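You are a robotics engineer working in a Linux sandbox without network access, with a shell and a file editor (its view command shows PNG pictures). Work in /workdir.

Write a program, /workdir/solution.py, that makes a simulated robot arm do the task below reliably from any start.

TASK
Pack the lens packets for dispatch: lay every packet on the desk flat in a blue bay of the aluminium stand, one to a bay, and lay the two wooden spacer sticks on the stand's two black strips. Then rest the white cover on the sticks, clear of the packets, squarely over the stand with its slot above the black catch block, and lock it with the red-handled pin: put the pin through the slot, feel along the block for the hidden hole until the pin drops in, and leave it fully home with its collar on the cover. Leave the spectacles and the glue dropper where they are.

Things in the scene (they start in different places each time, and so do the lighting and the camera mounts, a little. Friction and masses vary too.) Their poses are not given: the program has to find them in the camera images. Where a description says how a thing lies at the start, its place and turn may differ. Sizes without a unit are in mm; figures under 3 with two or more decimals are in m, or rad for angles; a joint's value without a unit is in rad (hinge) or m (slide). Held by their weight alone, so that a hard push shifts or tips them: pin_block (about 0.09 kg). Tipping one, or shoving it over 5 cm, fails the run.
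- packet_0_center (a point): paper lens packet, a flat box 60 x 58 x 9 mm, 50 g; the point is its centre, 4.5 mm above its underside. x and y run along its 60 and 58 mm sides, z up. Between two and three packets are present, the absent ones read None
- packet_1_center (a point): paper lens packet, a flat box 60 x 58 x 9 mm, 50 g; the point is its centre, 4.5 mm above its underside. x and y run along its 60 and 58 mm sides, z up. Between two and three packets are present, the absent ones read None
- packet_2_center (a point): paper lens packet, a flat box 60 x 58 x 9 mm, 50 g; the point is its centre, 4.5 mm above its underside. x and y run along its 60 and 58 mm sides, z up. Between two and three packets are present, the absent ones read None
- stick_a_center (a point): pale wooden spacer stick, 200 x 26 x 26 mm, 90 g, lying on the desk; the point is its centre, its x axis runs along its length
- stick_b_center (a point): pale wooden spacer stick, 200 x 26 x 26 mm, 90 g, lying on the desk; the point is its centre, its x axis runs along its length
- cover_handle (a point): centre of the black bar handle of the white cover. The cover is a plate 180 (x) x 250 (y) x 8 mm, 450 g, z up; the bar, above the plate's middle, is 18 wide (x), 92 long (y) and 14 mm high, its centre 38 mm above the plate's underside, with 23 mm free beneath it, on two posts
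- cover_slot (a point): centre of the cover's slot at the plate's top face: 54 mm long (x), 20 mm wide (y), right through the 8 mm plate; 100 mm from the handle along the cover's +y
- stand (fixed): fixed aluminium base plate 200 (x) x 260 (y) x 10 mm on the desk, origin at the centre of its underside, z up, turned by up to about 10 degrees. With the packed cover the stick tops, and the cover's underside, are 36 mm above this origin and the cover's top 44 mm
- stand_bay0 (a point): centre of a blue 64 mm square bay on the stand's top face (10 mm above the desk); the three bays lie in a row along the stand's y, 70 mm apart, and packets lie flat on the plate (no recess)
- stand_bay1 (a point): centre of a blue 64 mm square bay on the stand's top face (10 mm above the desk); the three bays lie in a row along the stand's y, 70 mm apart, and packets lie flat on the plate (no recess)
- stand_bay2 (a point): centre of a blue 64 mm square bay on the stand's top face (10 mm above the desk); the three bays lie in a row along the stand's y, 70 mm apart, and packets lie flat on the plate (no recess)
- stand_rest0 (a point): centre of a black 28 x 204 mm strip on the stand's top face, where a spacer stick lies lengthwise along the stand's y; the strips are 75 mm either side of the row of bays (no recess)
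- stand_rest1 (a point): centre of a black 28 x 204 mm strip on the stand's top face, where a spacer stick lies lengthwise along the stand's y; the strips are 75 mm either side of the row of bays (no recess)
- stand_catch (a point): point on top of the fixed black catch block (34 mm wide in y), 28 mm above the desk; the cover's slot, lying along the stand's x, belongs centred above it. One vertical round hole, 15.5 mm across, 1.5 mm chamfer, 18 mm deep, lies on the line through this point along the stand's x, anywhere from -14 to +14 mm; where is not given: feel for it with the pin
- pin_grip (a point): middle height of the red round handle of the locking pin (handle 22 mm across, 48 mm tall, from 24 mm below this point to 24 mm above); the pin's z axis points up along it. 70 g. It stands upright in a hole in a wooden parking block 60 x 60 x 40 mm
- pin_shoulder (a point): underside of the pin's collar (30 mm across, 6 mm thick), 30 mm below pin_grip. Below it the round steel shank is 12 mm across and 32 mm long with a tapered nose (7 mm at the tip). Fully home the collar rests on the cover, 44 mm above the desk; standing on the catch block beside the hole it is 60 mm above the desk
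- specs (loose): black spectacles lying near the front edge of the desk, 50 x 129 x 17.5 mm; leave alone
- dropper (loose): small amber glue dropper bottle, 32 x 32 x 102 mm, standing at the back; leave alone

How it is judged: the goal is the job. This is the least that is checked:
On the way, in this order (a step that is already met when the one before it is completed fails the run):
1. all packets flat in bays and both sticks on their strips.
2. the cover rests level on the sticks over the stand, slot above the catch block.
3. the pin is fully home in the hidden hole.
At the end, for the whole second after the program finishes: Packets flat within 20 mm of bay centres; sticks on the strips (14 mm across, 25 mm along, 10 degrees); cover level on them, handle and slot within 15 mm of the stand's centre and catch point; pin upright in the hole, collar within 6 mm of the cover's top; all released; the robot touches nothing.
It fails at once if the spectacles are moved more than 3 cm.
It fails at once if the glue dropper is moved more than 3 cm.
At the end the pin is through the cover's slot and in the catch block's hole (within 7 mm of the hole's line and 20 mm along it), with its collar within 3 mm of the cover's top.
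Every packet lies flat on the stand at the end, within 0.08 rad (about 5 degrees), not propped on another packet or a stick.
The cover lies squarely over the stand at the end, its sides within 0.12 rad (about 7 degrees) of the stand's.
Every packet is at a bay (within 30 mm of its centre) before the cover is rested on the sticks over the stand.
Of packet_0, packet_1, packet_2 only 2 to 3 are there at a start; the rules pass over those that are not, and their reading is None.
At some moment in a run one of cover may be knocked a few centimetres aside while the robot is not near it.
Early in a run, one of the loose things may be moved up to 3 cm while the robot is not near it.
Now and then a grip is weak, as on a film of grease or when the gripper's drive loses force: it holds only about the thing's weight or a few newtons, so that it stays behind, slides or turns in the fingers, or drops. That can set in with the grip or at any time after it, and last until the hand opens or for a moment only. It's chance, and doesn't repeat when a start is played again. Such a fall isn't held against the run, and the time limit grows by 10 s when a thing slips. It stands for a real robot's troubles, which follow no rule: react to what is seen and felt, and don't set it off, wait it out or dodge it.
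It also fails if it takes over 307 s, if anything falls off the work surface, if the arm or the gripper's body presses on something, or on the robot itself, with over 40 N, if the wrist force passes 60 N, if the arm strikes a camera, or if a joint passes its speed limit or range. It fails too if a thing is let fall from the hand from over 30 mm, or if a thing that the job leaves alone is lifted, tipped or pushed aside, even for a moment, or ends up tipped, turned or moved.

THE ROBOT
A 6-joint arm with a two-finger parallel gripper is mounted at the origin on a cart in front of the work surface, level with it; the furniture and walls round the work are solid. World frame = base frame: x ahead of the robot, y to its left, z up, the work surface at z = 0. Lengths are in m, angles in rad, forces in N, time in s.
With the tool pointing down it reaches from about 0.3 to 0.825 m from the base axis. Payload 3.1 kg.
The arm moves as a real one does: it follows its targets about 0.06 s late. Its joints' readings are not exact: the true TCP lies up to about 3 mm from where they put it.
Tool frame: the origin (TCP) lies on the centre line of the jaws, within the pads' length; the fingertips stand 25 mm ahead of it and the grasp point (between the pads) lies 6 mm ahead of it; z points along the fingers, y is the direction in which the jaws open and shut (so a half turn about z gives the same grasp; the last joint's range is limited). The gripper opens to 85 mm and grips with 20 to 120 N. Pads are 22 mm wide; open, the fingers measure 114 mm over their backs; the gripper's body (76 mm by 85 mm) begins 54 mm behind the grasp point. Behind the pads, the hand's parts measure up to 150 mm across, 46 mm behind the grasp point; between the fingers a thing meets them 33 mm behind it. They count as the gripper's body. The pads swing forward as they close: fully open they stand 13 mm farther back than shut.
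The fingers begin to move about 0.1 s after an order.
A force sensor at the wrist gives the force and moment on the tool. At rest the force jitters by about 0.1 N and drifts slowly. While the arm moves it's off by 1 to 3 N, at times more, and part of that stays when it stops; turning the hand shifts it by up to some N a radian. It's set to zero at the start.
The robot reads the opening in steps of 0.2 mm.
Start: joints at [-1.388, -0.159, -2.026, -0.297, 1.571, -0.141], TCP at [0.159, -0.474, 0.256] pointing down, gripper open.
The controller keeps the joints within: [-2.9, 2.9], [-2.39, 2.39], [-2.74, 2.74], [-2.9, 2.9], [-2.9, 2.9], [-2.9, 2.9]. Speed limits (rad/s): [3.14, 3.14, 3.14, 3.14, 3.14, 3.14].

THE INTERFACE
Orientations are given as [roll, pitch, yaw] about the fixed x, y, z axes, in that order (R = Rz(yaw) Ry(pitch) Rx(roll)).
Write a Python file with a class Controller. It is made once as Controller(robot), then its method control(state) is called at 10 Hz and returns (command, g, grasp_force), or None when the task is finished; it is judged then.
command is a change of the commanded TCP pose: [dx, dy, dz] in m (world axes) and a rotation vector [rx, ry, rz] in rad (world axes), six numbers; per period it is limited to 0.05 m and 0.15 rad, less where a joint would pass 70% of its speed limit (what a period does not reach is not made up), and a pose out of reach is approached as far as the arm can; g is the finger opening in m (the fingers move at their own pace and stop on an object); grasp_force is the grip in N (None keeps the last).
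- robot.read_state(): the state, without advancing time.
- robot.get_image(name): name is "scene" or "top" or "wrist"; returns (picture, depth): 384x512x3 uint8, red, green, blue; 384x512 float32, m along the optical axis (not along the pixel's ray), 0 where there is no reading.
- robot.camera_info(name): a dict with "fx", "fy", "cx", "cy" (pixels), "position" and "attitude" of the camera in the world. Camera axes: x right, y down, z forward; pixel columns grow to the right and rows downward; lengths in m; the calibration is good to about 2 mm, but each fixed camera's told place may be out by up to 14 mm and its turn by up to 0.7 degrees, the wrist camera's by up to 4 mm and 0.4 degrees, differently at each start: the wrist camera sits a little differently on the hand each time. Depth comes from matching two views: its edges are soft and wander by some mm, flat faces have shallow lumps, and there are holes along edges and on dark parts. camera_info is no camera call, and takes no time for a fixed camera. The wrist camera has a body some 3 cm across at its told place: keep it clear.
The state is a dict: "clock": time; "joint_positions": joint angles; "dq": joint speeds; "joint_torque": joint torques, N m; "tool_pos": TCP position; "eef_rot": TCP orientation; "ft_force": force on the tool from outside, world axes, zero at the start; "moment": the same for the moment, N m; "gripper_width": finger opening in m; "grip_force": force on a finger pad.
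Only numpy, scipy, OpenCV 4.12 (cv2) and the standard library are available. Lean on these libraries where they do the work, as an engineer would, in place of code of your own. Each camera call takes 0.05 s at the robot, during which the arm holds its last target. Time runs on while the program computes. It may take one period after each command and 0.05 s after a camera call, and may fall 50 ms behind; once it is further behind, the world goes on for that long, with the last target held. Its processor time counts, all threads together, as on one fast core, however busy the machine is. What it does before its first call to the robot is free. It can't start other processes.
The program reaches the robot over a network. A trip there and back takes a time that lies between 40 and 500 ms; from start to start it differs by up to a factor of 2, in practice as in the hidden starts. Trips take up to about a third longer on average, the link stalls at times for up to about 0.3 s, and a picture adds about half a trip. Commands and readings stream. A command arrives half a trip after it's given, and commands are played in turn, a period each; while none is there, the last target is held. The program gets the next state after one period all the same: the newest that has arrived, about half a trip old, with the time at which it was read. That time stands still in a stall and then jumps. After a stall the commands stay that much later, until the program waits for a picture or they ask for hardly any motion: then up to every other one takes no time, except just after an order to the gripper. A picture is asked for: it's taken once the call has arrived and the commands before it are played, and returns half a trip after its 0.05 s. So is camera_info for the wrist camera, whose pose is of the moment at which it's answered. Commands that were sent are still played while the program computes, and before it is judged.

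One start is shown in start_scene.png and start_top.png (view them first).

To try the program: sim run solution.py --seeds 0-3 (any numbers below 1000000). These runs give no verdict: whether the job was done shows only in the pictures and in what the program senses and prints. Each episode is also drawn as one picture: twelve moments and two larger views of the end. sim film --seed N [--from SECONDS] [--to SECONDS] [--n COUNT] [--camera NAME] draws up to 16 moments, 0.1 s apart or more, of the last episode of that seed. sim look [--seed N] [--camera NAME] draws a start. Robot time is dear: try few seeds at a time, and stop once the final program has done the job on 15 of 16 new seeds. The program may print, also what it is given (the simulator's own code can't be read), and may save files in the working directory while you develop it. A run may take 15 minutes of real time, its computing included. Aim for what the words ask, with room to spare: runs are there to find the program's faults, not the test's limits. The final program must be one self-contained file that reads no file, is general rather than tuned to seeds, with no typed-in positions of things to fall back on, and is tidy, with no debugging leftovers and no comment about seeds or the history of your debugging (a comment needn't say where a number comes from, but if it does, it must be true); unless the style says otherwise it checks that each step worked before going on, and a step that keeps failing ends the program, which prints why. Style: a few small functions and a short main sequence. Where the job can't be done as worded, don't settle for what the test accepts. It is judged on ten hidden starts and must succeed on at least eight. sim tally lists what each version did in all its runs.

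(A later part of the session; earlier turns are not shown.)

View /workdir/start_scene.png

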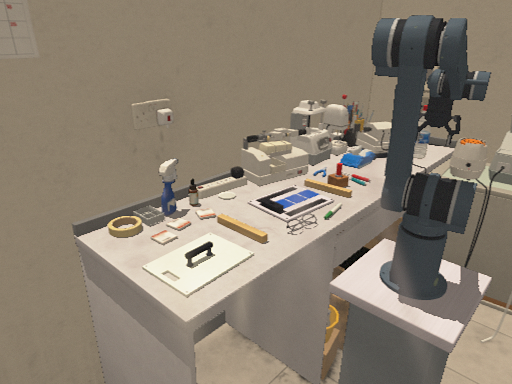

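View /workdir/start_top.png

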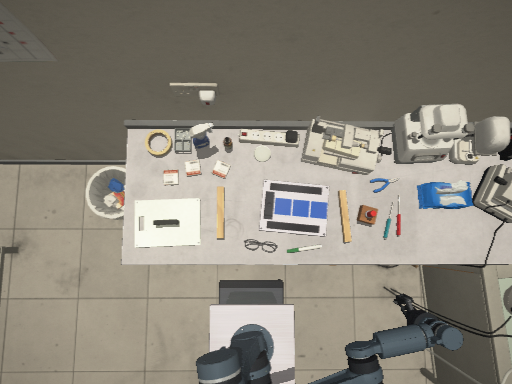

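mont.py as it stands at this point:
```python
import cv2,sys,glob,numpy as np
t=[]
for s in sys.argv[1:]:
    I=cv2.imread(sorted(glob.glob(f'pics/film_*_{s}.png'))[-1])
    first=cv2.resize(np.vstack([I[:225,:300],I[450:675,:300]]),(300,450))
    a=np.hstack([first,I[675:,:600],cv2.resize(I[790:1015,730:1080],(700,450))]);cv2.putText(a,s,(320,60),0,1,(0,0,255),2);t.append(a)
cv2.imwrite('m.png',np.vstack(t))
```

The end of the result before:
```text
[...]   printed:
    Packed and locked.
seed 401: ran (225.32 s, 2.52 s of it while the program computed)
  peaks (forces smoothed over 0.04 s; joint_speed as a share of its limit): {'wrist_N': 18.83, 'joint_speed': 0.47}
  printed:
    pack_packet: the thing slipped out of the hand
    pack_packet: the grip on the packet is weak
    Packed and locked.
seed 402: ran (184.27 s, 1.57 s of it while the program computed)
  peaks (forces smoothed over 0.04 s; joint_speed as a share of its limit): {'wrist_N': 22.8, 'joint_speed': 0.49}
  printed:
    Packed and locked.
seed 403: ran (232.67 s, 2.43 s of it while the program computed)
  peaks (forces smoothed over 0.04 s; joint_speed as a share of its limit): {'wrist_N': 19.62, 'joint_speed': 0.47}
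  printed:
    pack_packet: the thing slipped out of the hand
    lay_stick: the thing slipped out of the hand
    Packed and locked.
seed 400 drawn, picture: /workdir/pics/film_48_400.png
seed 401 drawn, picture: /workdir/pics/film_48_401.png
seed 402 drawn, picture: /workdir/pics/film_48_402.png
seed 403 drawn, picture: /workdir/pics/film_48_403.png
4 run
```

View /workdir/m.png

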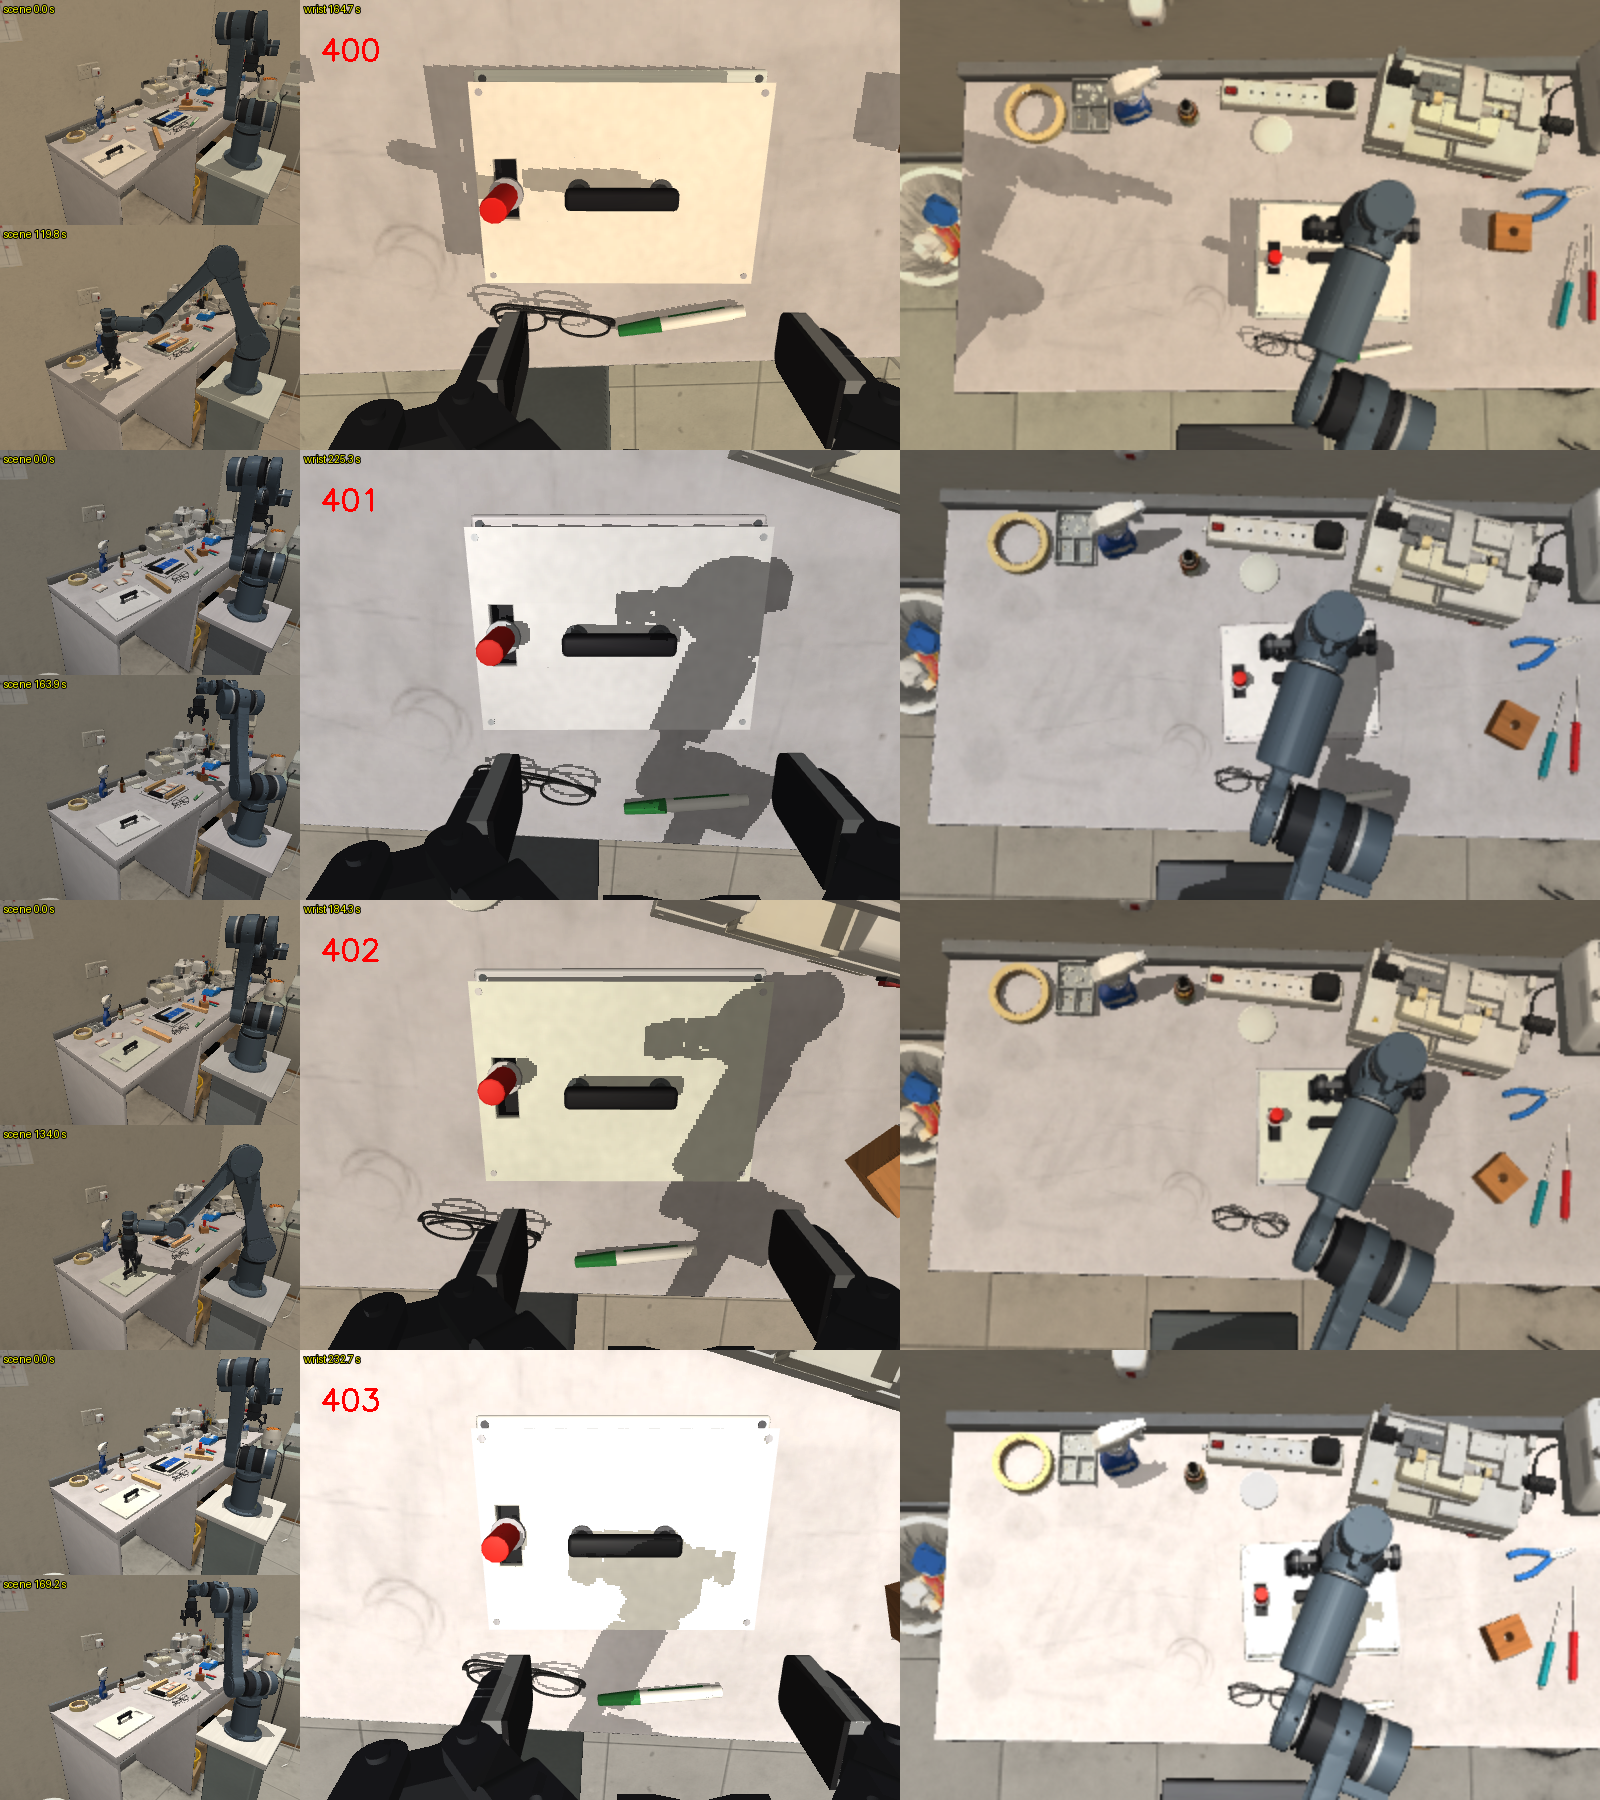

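```bash
cd /workdir; sim run solution.py --seeds 404-407; python3 mont.py 404 405 406 407
```

View /workdir/m.png

```text
seed 404: ran (214.01 s, 2.44 s of it while the program computed)
  peaks (forces smoothed over 0.04 s; joint_speed as a share of its limit): {'wrist_N': 25.48, 'joint_speed': 0.5}
  printed:
    pack_packet: the grip on the packet is weak
    Packed and locked.
seed 405: ran (168.67 s, 1.68 s of it while the program computed)
  peaks (forces smoothed over 0.04 s; joint_speed as a share of its limit): {'wrist_N': 20.77, 'joint_speed': 0.51}
  printed:
    Packed and locked.
seed 406: ran (156.57 s, 1.21 s of it while the program computed)
  peaks (forces smoothed over 0.04 s; joint_speed as a share of its limit): {'wrist_N': 23.71, 'joint_speed': 0.51}
  printed:
    Packed and locked.
seed 407: ran (181.22 s, 1.63 s of it while the program computed)
  peaks (forces smoothed over 0.04 s; joint_speed as a share of its limit): {'wrist_N': 28.56, 'joint_speed': 0.51}
  printed:
    Packed and locked.
seed 404 drawn, picture: /workdir/pics/film_52_404.png
seed 405 drawn, picture: /workdir/pics/film_52_405.png
seed 406 drawn, picture: /workdir/pics/film_52_406.png
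seed 407 drawn, picture: /workdir/pics/film_52_407.png
4 run
```

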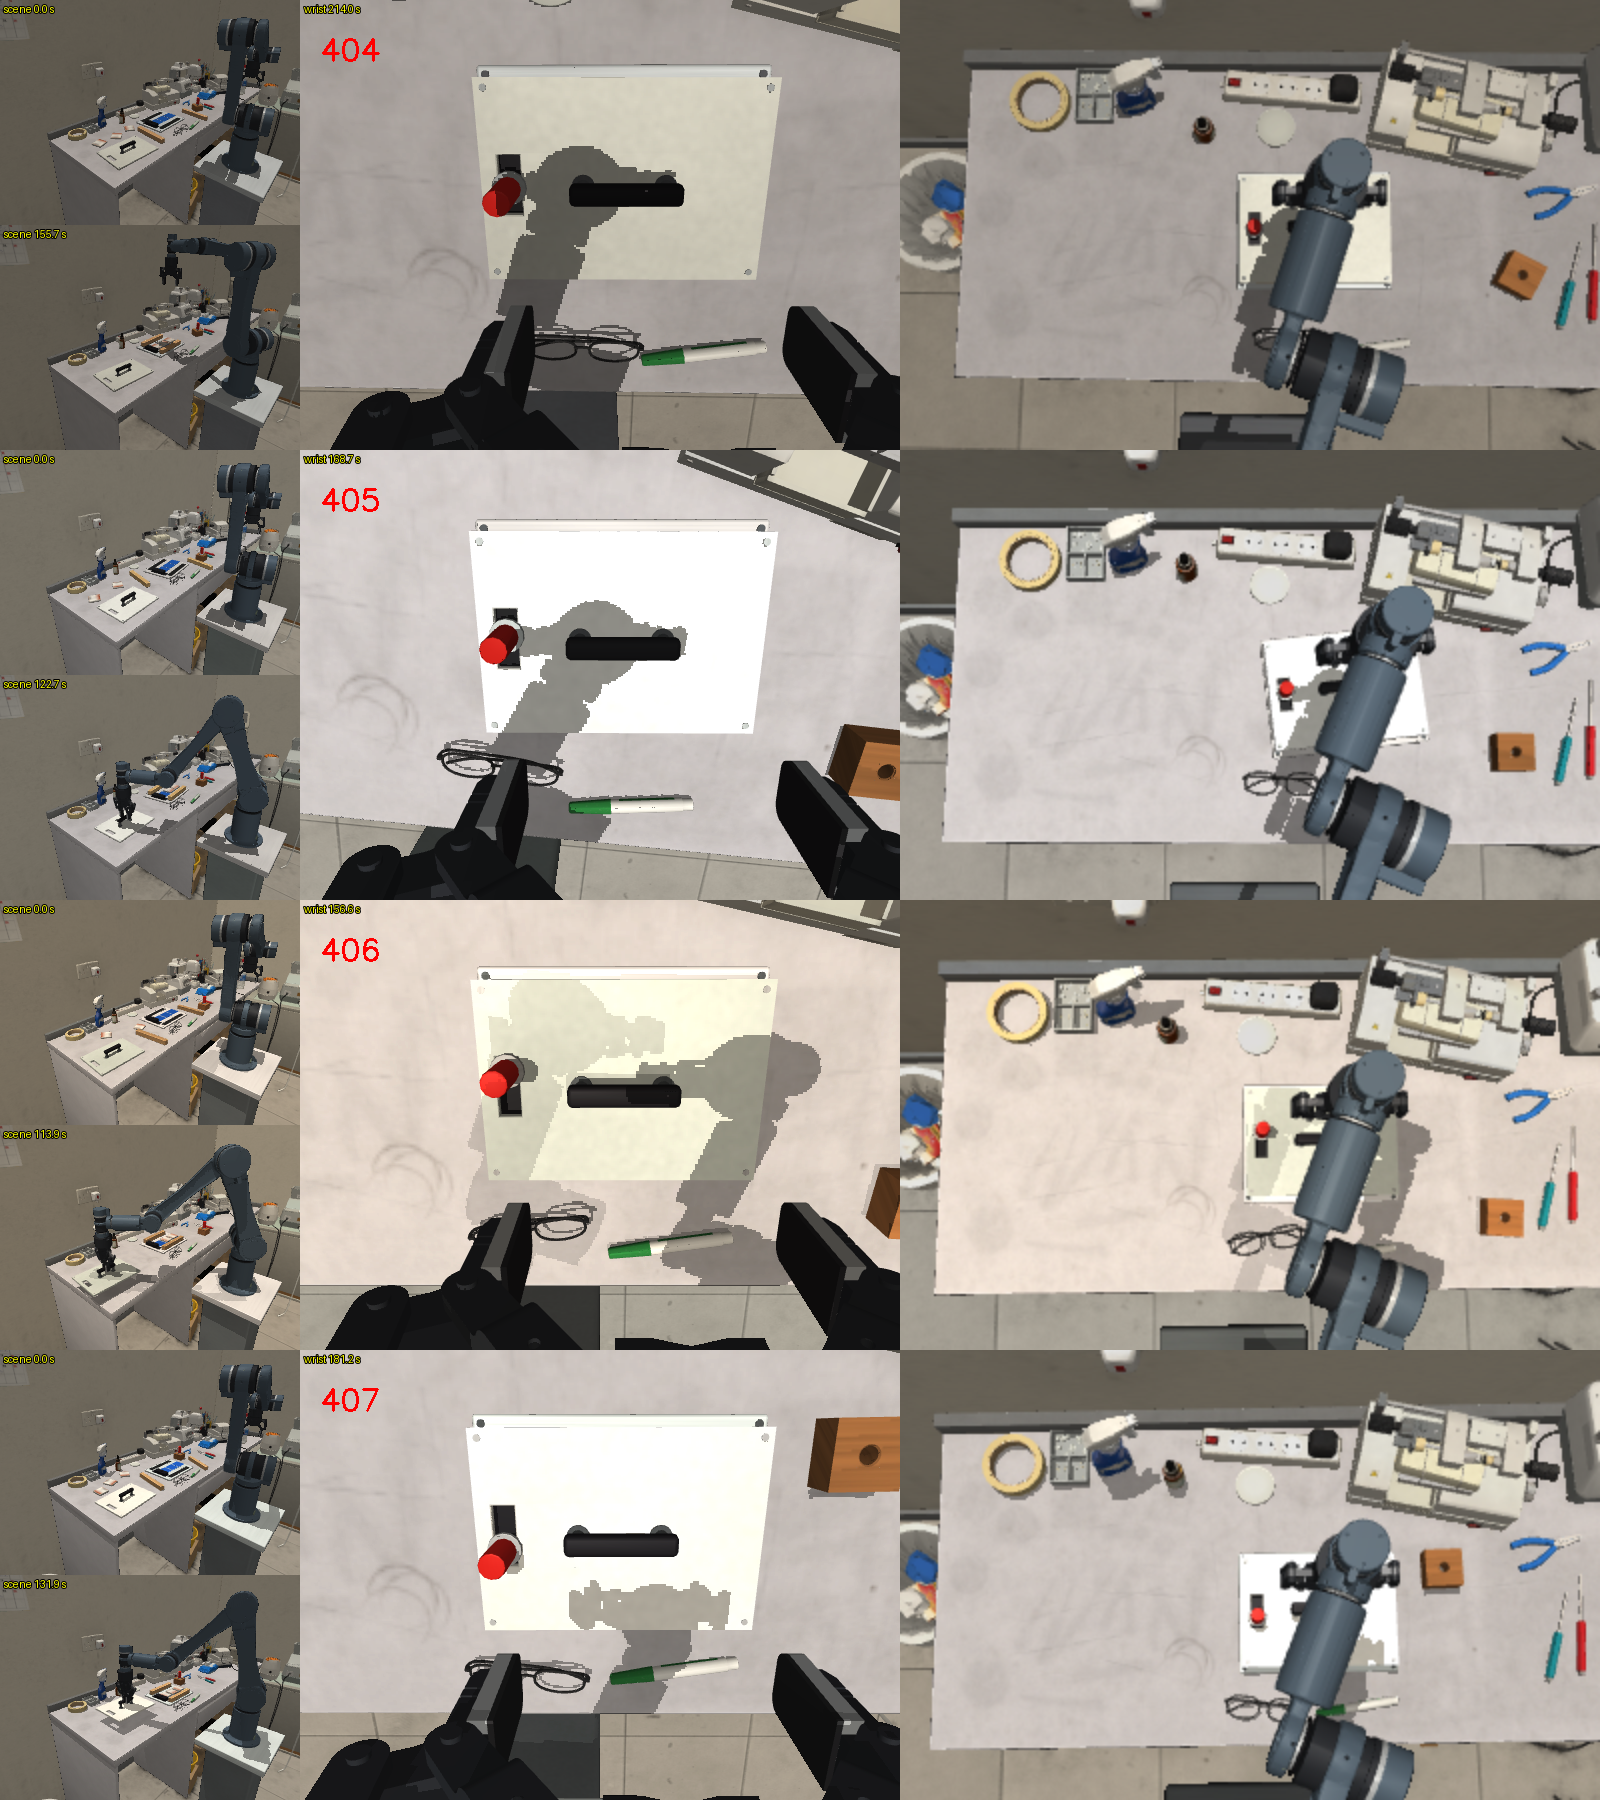

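```bash
cd /workdir; md5sum solution.py; sim run solution.py --seeds 408-411; python3 mont.py 408 409 410 411
```

```text
2978028e0ed16f35b9ffd9b588803878  solution.py
seed 408: ran (162.14 s, 1.25 s of it while the program computed)
  peaks (forces smoothed over 0.04 s; joint_speed as a share of its limit): {'wrist_N': 24.48, 'joint_speed': 0.5}
  printed:
    Packed and locked.
seed 409: ran (187.48 s, 1.2 s of it while the program computed)
  peaks (forces smoothed over 0.04 s; joint_speed as a share of its limit): {'wrist_N': 22.37, 'joint_speed': 0.5}
  printed:
    Packed and locked.
seed 410: ran (164.92 s, 1.63 s of it while the program computed)
  peaks (forces smoothed over 0.04 s; joint_speed as a share of its limit): {'wrist_N': 24.6, 'joint_speed': 0.46}
  printed:
    Packed and locked.
seed 411: ran (205.87 s, 1.75 s of it while the program computed)
  peaks (forces smoothed over 0.04 s; joint_speed as a share of its limit): {'wrist_N': 22.88, 'joint_speed': 0.49}
  printed:
    rest_cover: the thing slipped out of the hand
    Packed and locked.
seed 408 drawn, picture: /workdir/pics/film_56_408.png
seed 409 drawn, picture: /workdir/pics/film_56_409.png
seed 410 drawn, picture: /workdir/pics/film_56_410.png
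seed 411 drawn, picture: /workdir/pics/film_56_411.png
4 run
```

View /workdir/m.png

View /workdir/pics/film_56_411.png

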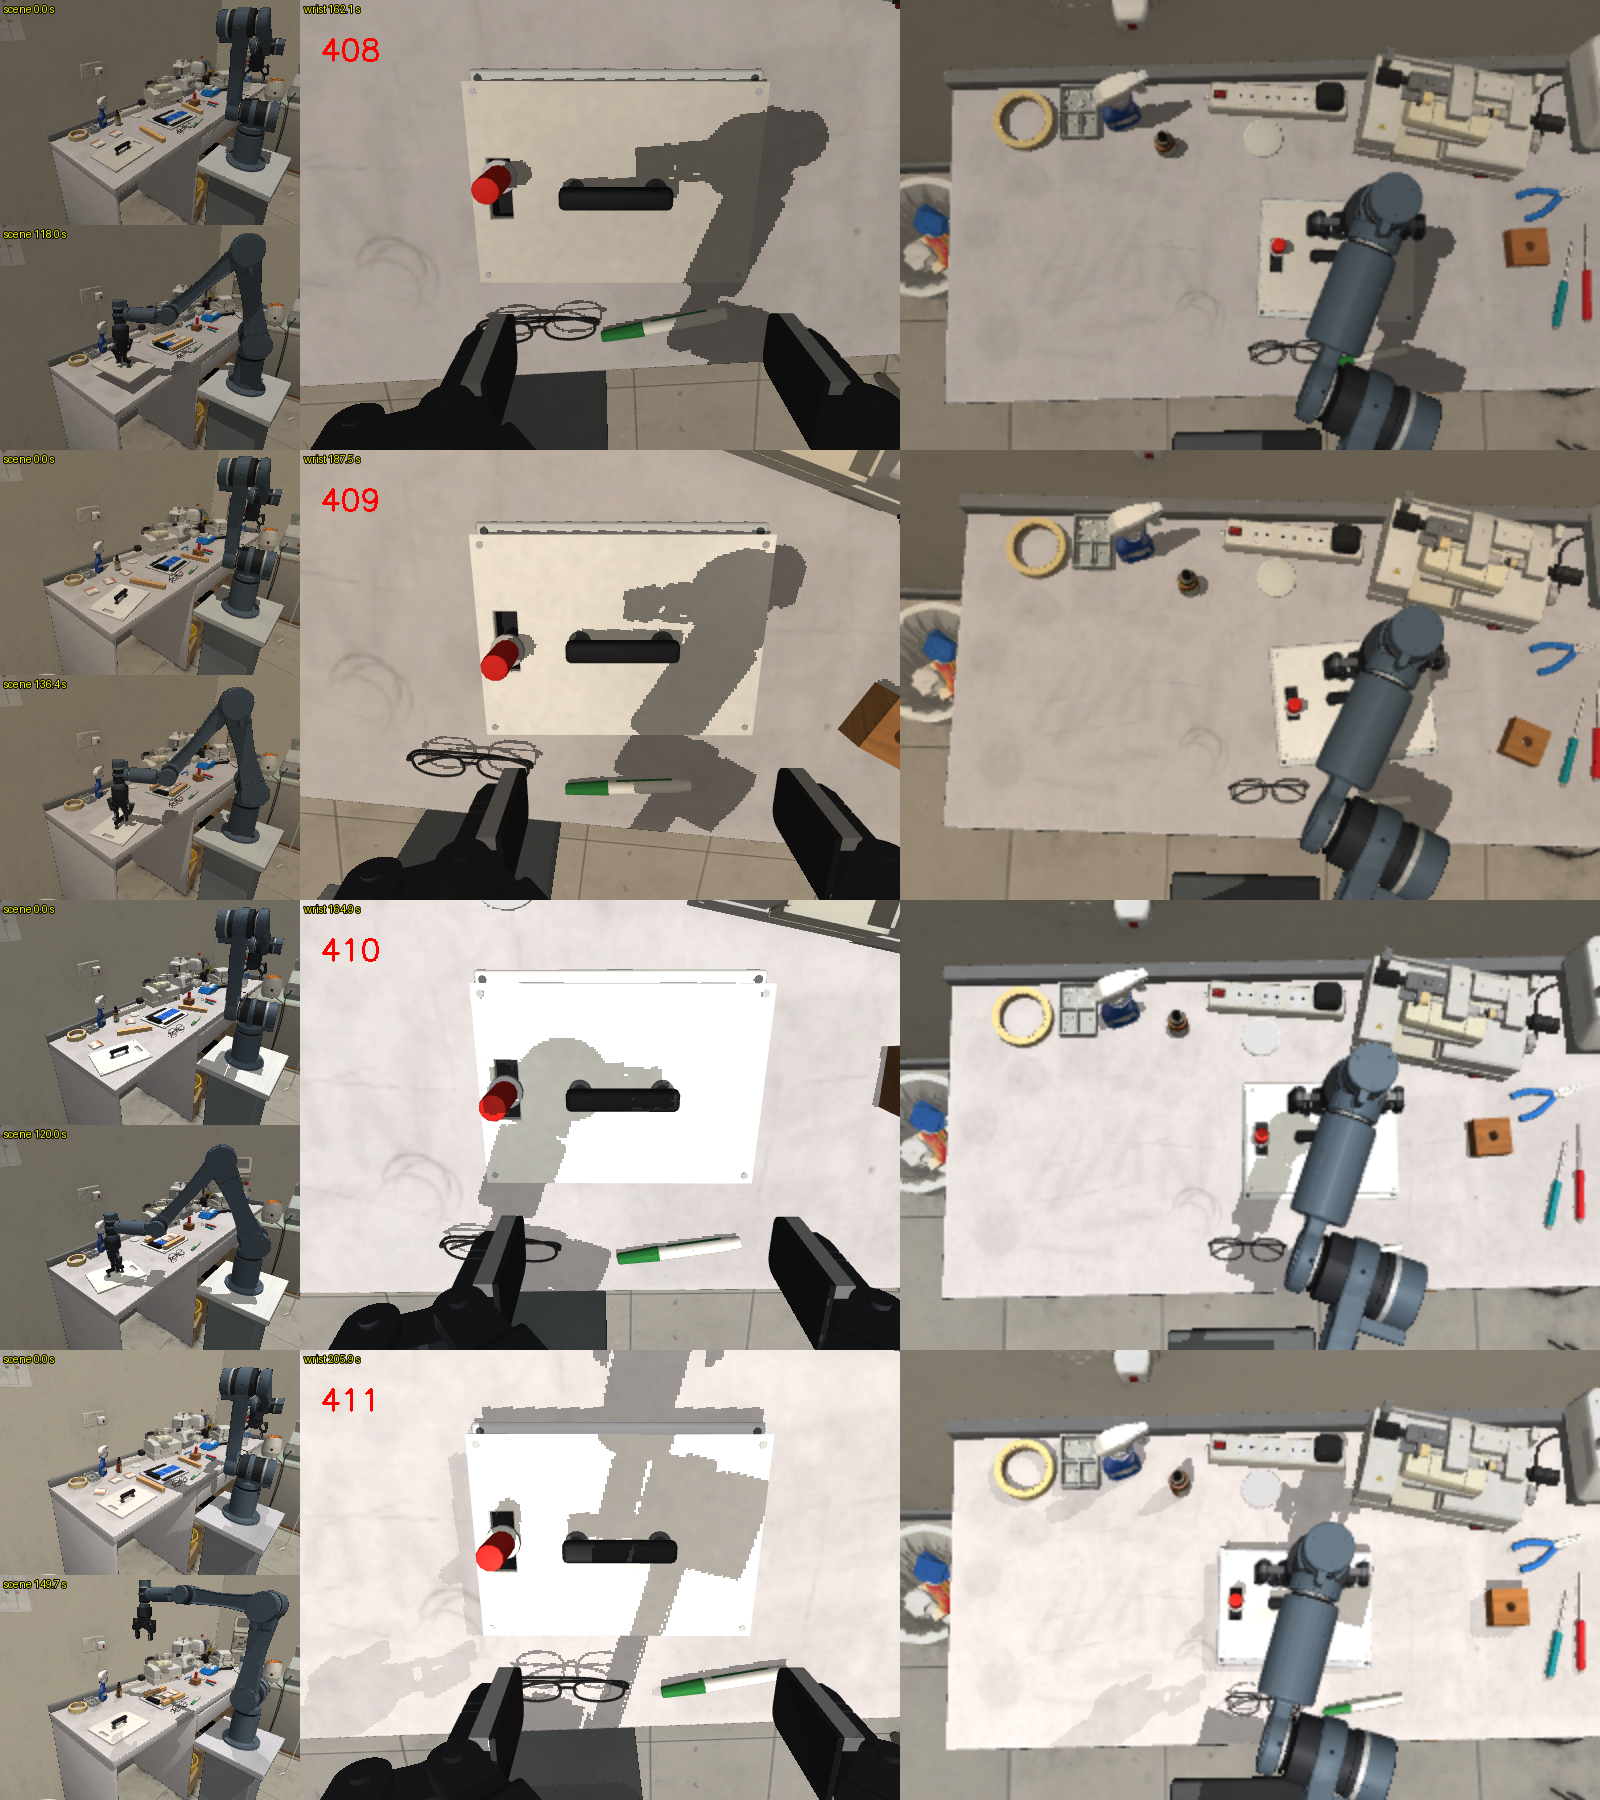

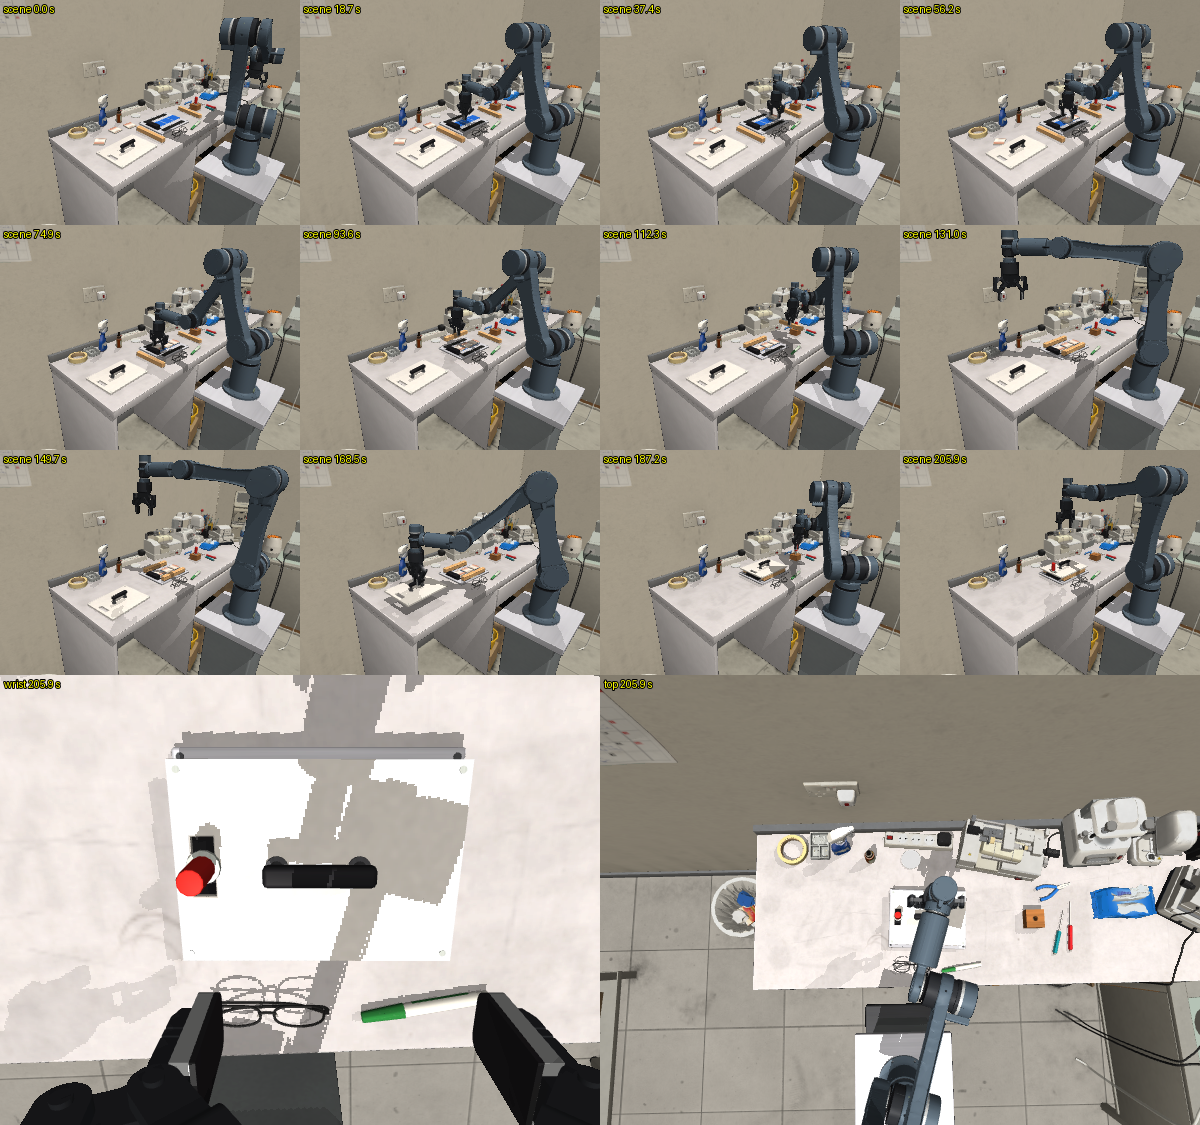

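```bash
cd /workdir; sim run solution.py --seeds 412-415; python3 mont.py 412 413 414 415
```

```text
seed 412: ran (185.32 s, 1.5 s of it while the program computed)
  peaks (forces smoothed over 0.04 s; joint_speed as a share of its limit): {'wrist_N': 27.98, 'joint_speed': 0.49}
  printed:
    Packed and locked.
seed 413: ran (183.37 s, 1.42 s of it while the program computed)
  peaks (forces smoothed over 0.04 s; joint_speed as a share of its limit): {'wrist_N': 25.38, 'joint_speed': 0.5}
  printed:
    Packed and locked.
seed 414: ran (152.33 s, 1.88 s of it while the program computed)
  peaks (forces smoothed over 0.04 s; joint_speed as a share of its limit): {'wrist_N': 24.9, 'joint_speed': 0.5}
  printed:
    survey: the cover is not to be seen
    Packed and locked.
seed 415: ran (168.22 s, 1.72 s of it while the program computed)
  peaks (forces smoothed over 0.04 s; joint_speed as a share of its limit): {'wrist_N': 22.24, 'joint_speed': 0.5}
  printed:
    Packed and locked.
seed 412 drawn, picture: /workdir/pics/film_60_412.png
seed 413 drawn, picture: /workdir/pics/film_60_413.png
seed 414 drawn, picture: /workdir/pics/film_60_414.png
seed 415 drawn, picture: /workdir/pics/film_60_415.png
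4 run
```

View /workdir/m.png

View /workdir/pics/film_60_414.png

```bash
cd /workdir; sim tally | tail -60; md5sum solution.py; wc -l solution.py; grep -n "import\|open(\|print(" solution.py; ls
```

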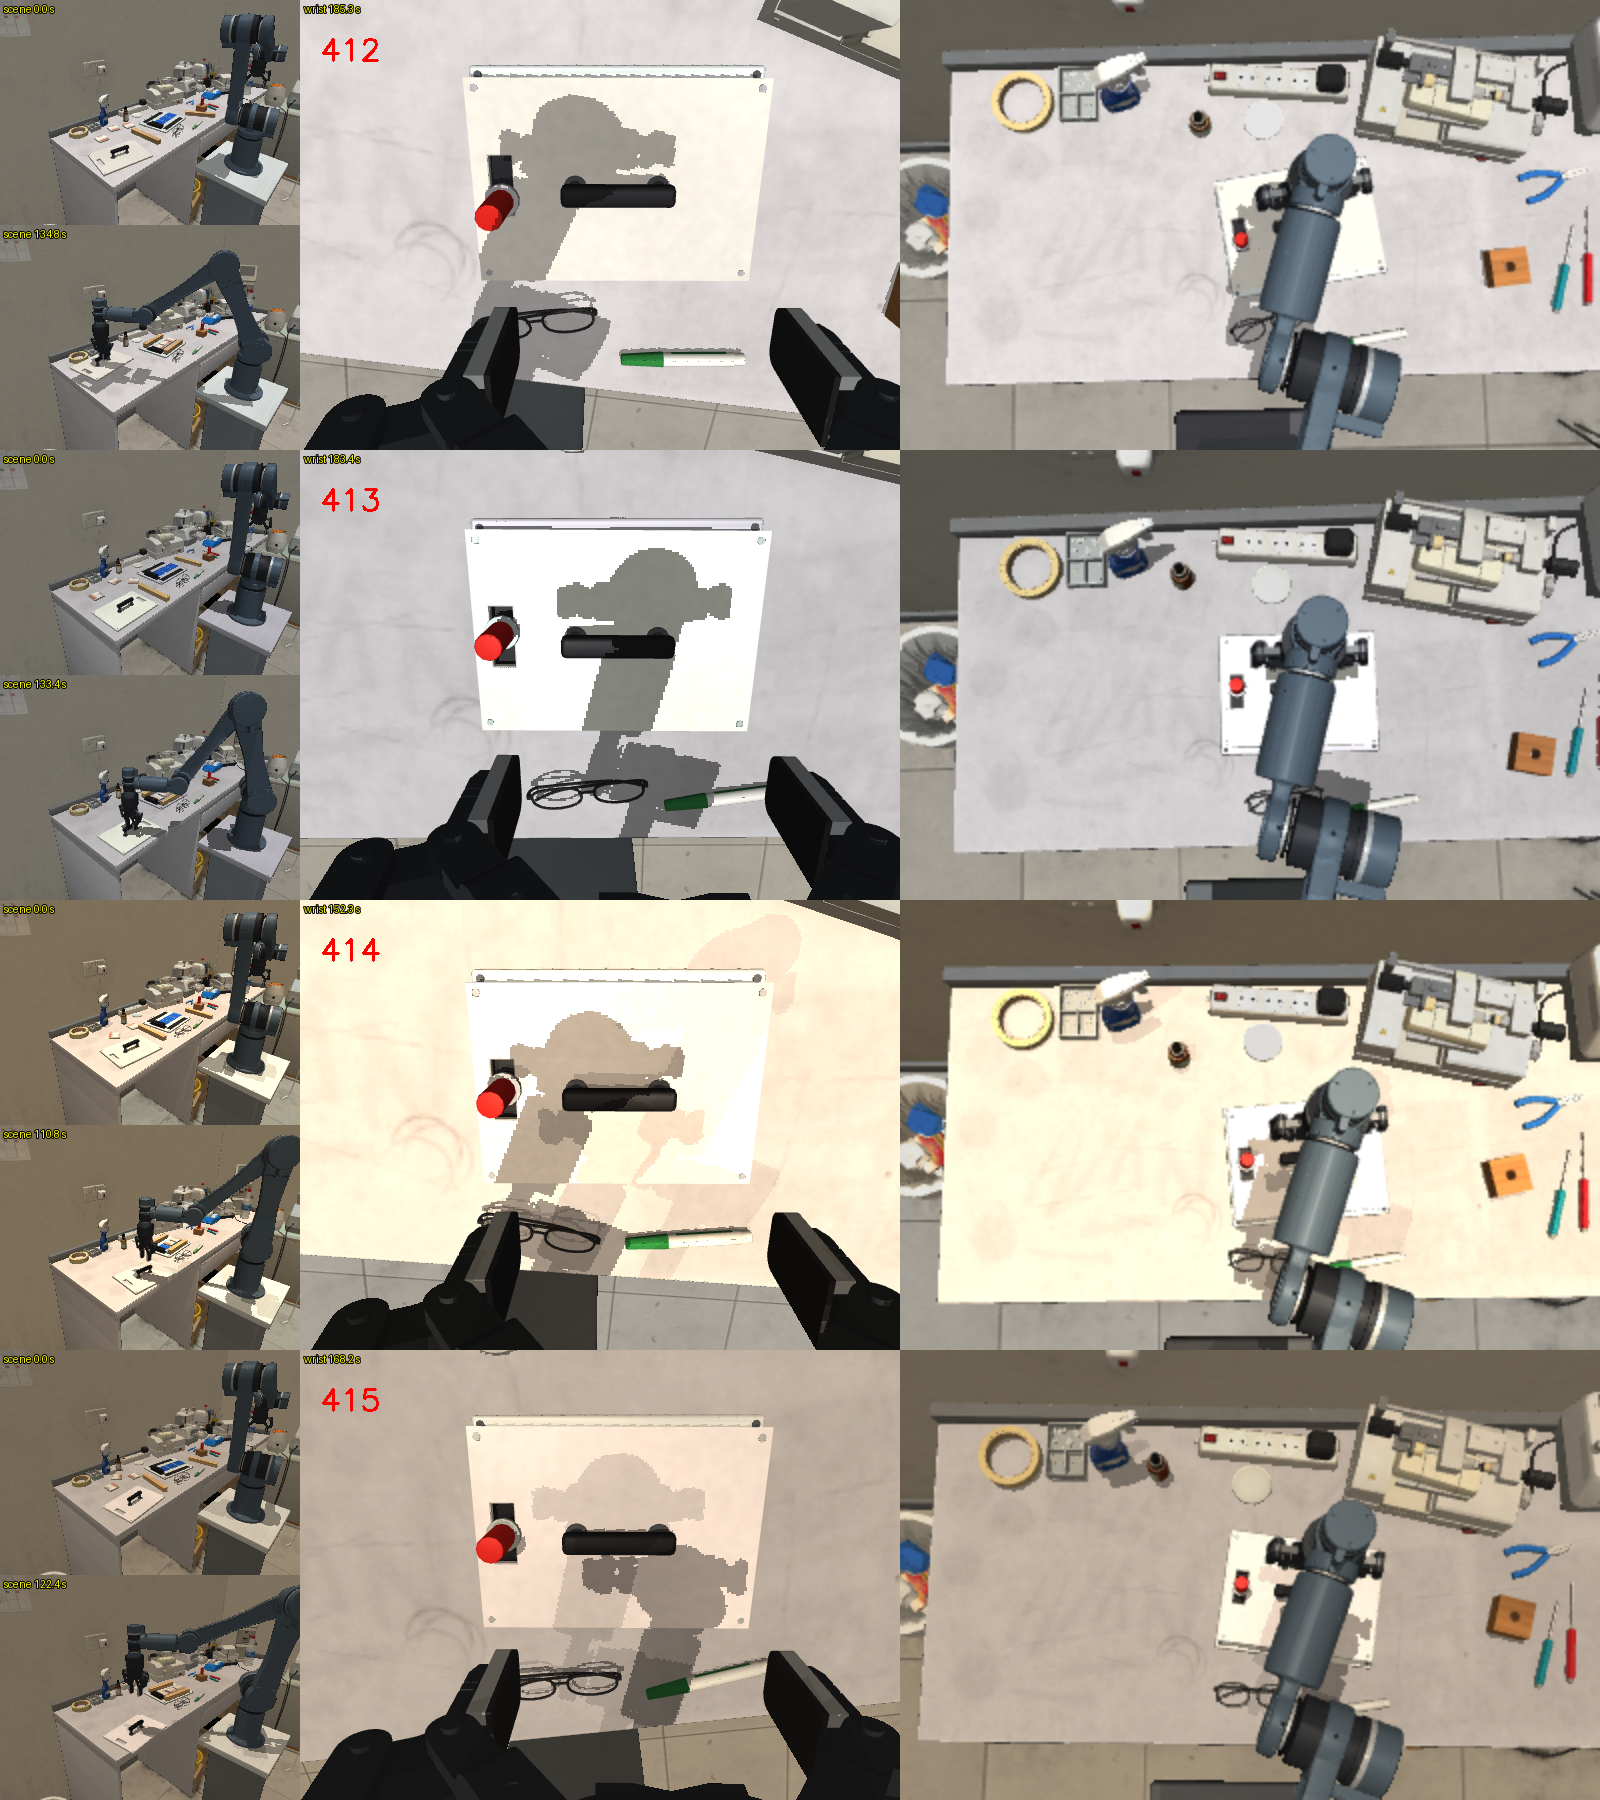

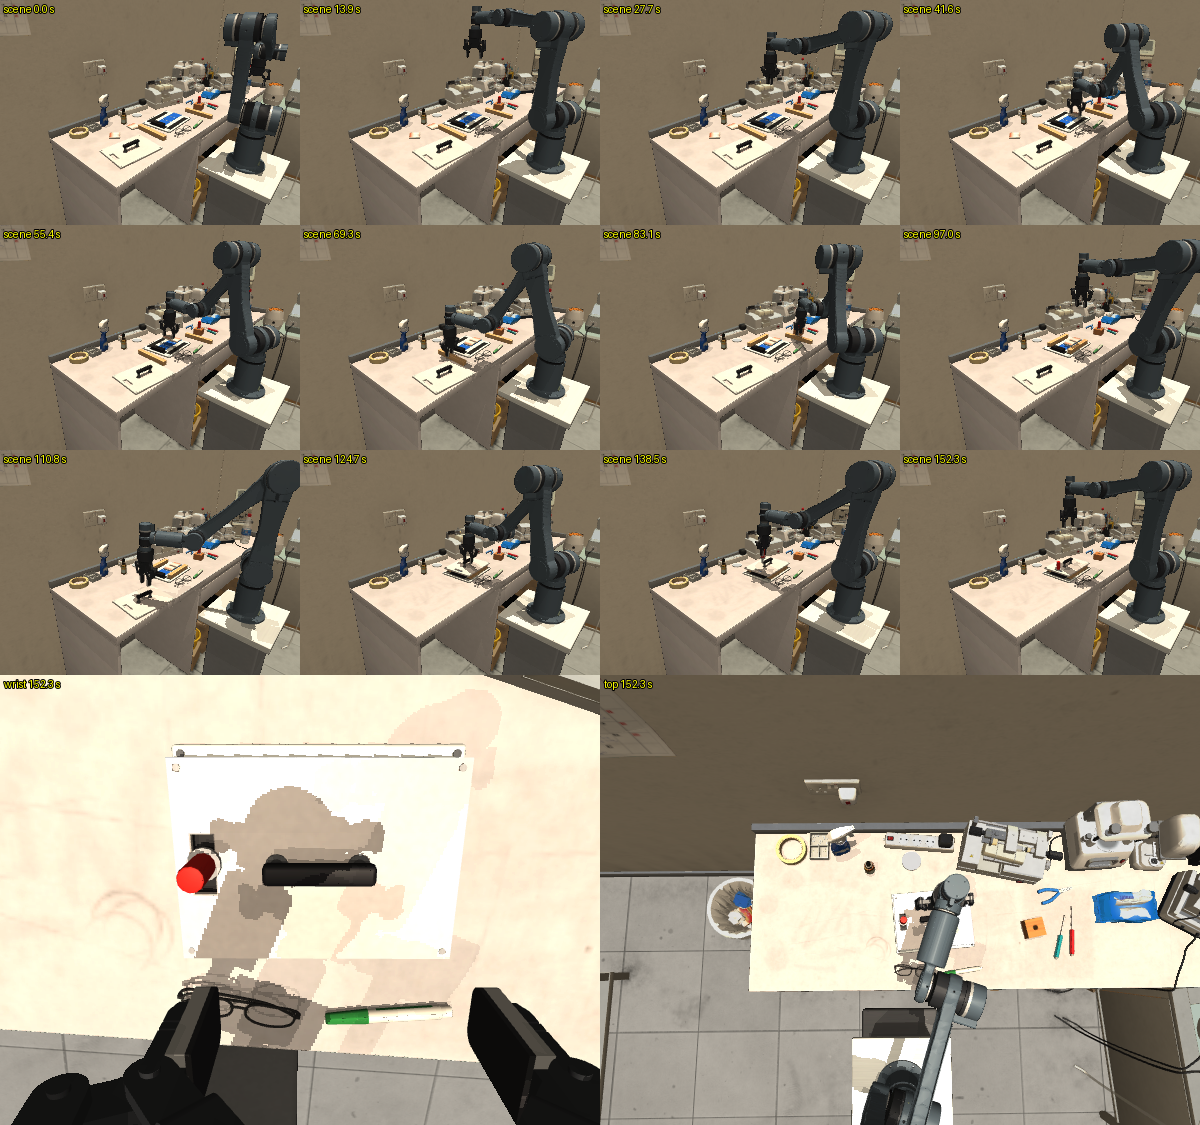

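```text
versions 1-5: 15 runs
version 6, dbg.py: 1 runs, on seeds 21; peak wrist force 42 N, highest fall 144 mm, largest shift of a thing to be left alone 3 mm
version 7, dbg.py: 1 runs, on seeds 24; peak wrist force 16 N, highest fall 0 mm, largest shift of a thing to be left alone 2 mm
version 8, dbg.py: 1 runs, on seeds 24; peak wrist force 16 N, highest fall 61 mm, largest shift of a thing to be left alone 2 mm
version 9, dbg.py: 1 runs, on seeds 30; peak wrist force 25 N, highest fall 0 mm, largest shift of a thing to be left alone 1 mm
version 10, dbg.py: 1 runs, on seeds 31; peak wrist force 21 N, highest fall 25 mm, largest shift of a thing to be left alone 1 mm
version 11, dbg.py: 1 runs, on seeds 30; peak wrist force 20 N, highest fall 0 mm, largest shift of a thing to be left alone 0 mm
version 12, solution.py: 8 runs, on seeds 100-107; peak wrist force 29 N, highest fall 0 mm, largest shift of a thing to be left alone 3 mm
version 13, solution.py: 4 runs, on seeds 200-203; peak wrist force 24 N, highest fall 0 mm, largest shift of a thing to be left alone 3 mm
version 14, dbg.py: 1 runs, on seeds 201; peak wrist force 22 N, highest fall 0 mm, largest shift of a thing to be left alone 2 mm
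version 15, solution.py: 8 runs, on seeds 300-307; peak wrist force 23 N, highest fall 0 mm, largest shift of a thing to be left alone 4 mm
version 16, dbg.py: 2 runs, on seeds 301-302; peak wrist force 18 N, highest fall 0 mm, largest shift of a thing to be left alone 0 mm
version 17, solution.py as it stands: 16 runs, on seeds 400-415; peak wrist force 29 N, highest fall 3 mm, largest shift of a thing to be left alone 18 mm
2978028e0ed16f35b9ffd9b588803878  solution.py
838 solution.py
7:from collections import Counter
8:from dataclasses import dataclass, replace
9:from itertools import product
11:import cv2
12:import numpy as np
13:from scipy.cluster.hierarchy import fclusterdata
14:from scipy.optimize import least_squares
15:from scipy.spatial.transform import Rotation as Rot
16:from scipy.stats import siegelslopes
550:                print(f"{step.__name__}: {why}")
552:                    print(f"Giving up: {step.__name__} failed {TRIES} times.")
555:        print("Packed and locked.")
a.py
b.py
c.py
d
dbg.py
dbg_tail.py
e.py
f.py
g.py
go.sh
h.py
m.png
mont.py
p301.png
pics
probe.py
probe2.py
solution.py
start_scene.png
start_top.png
v.py
```

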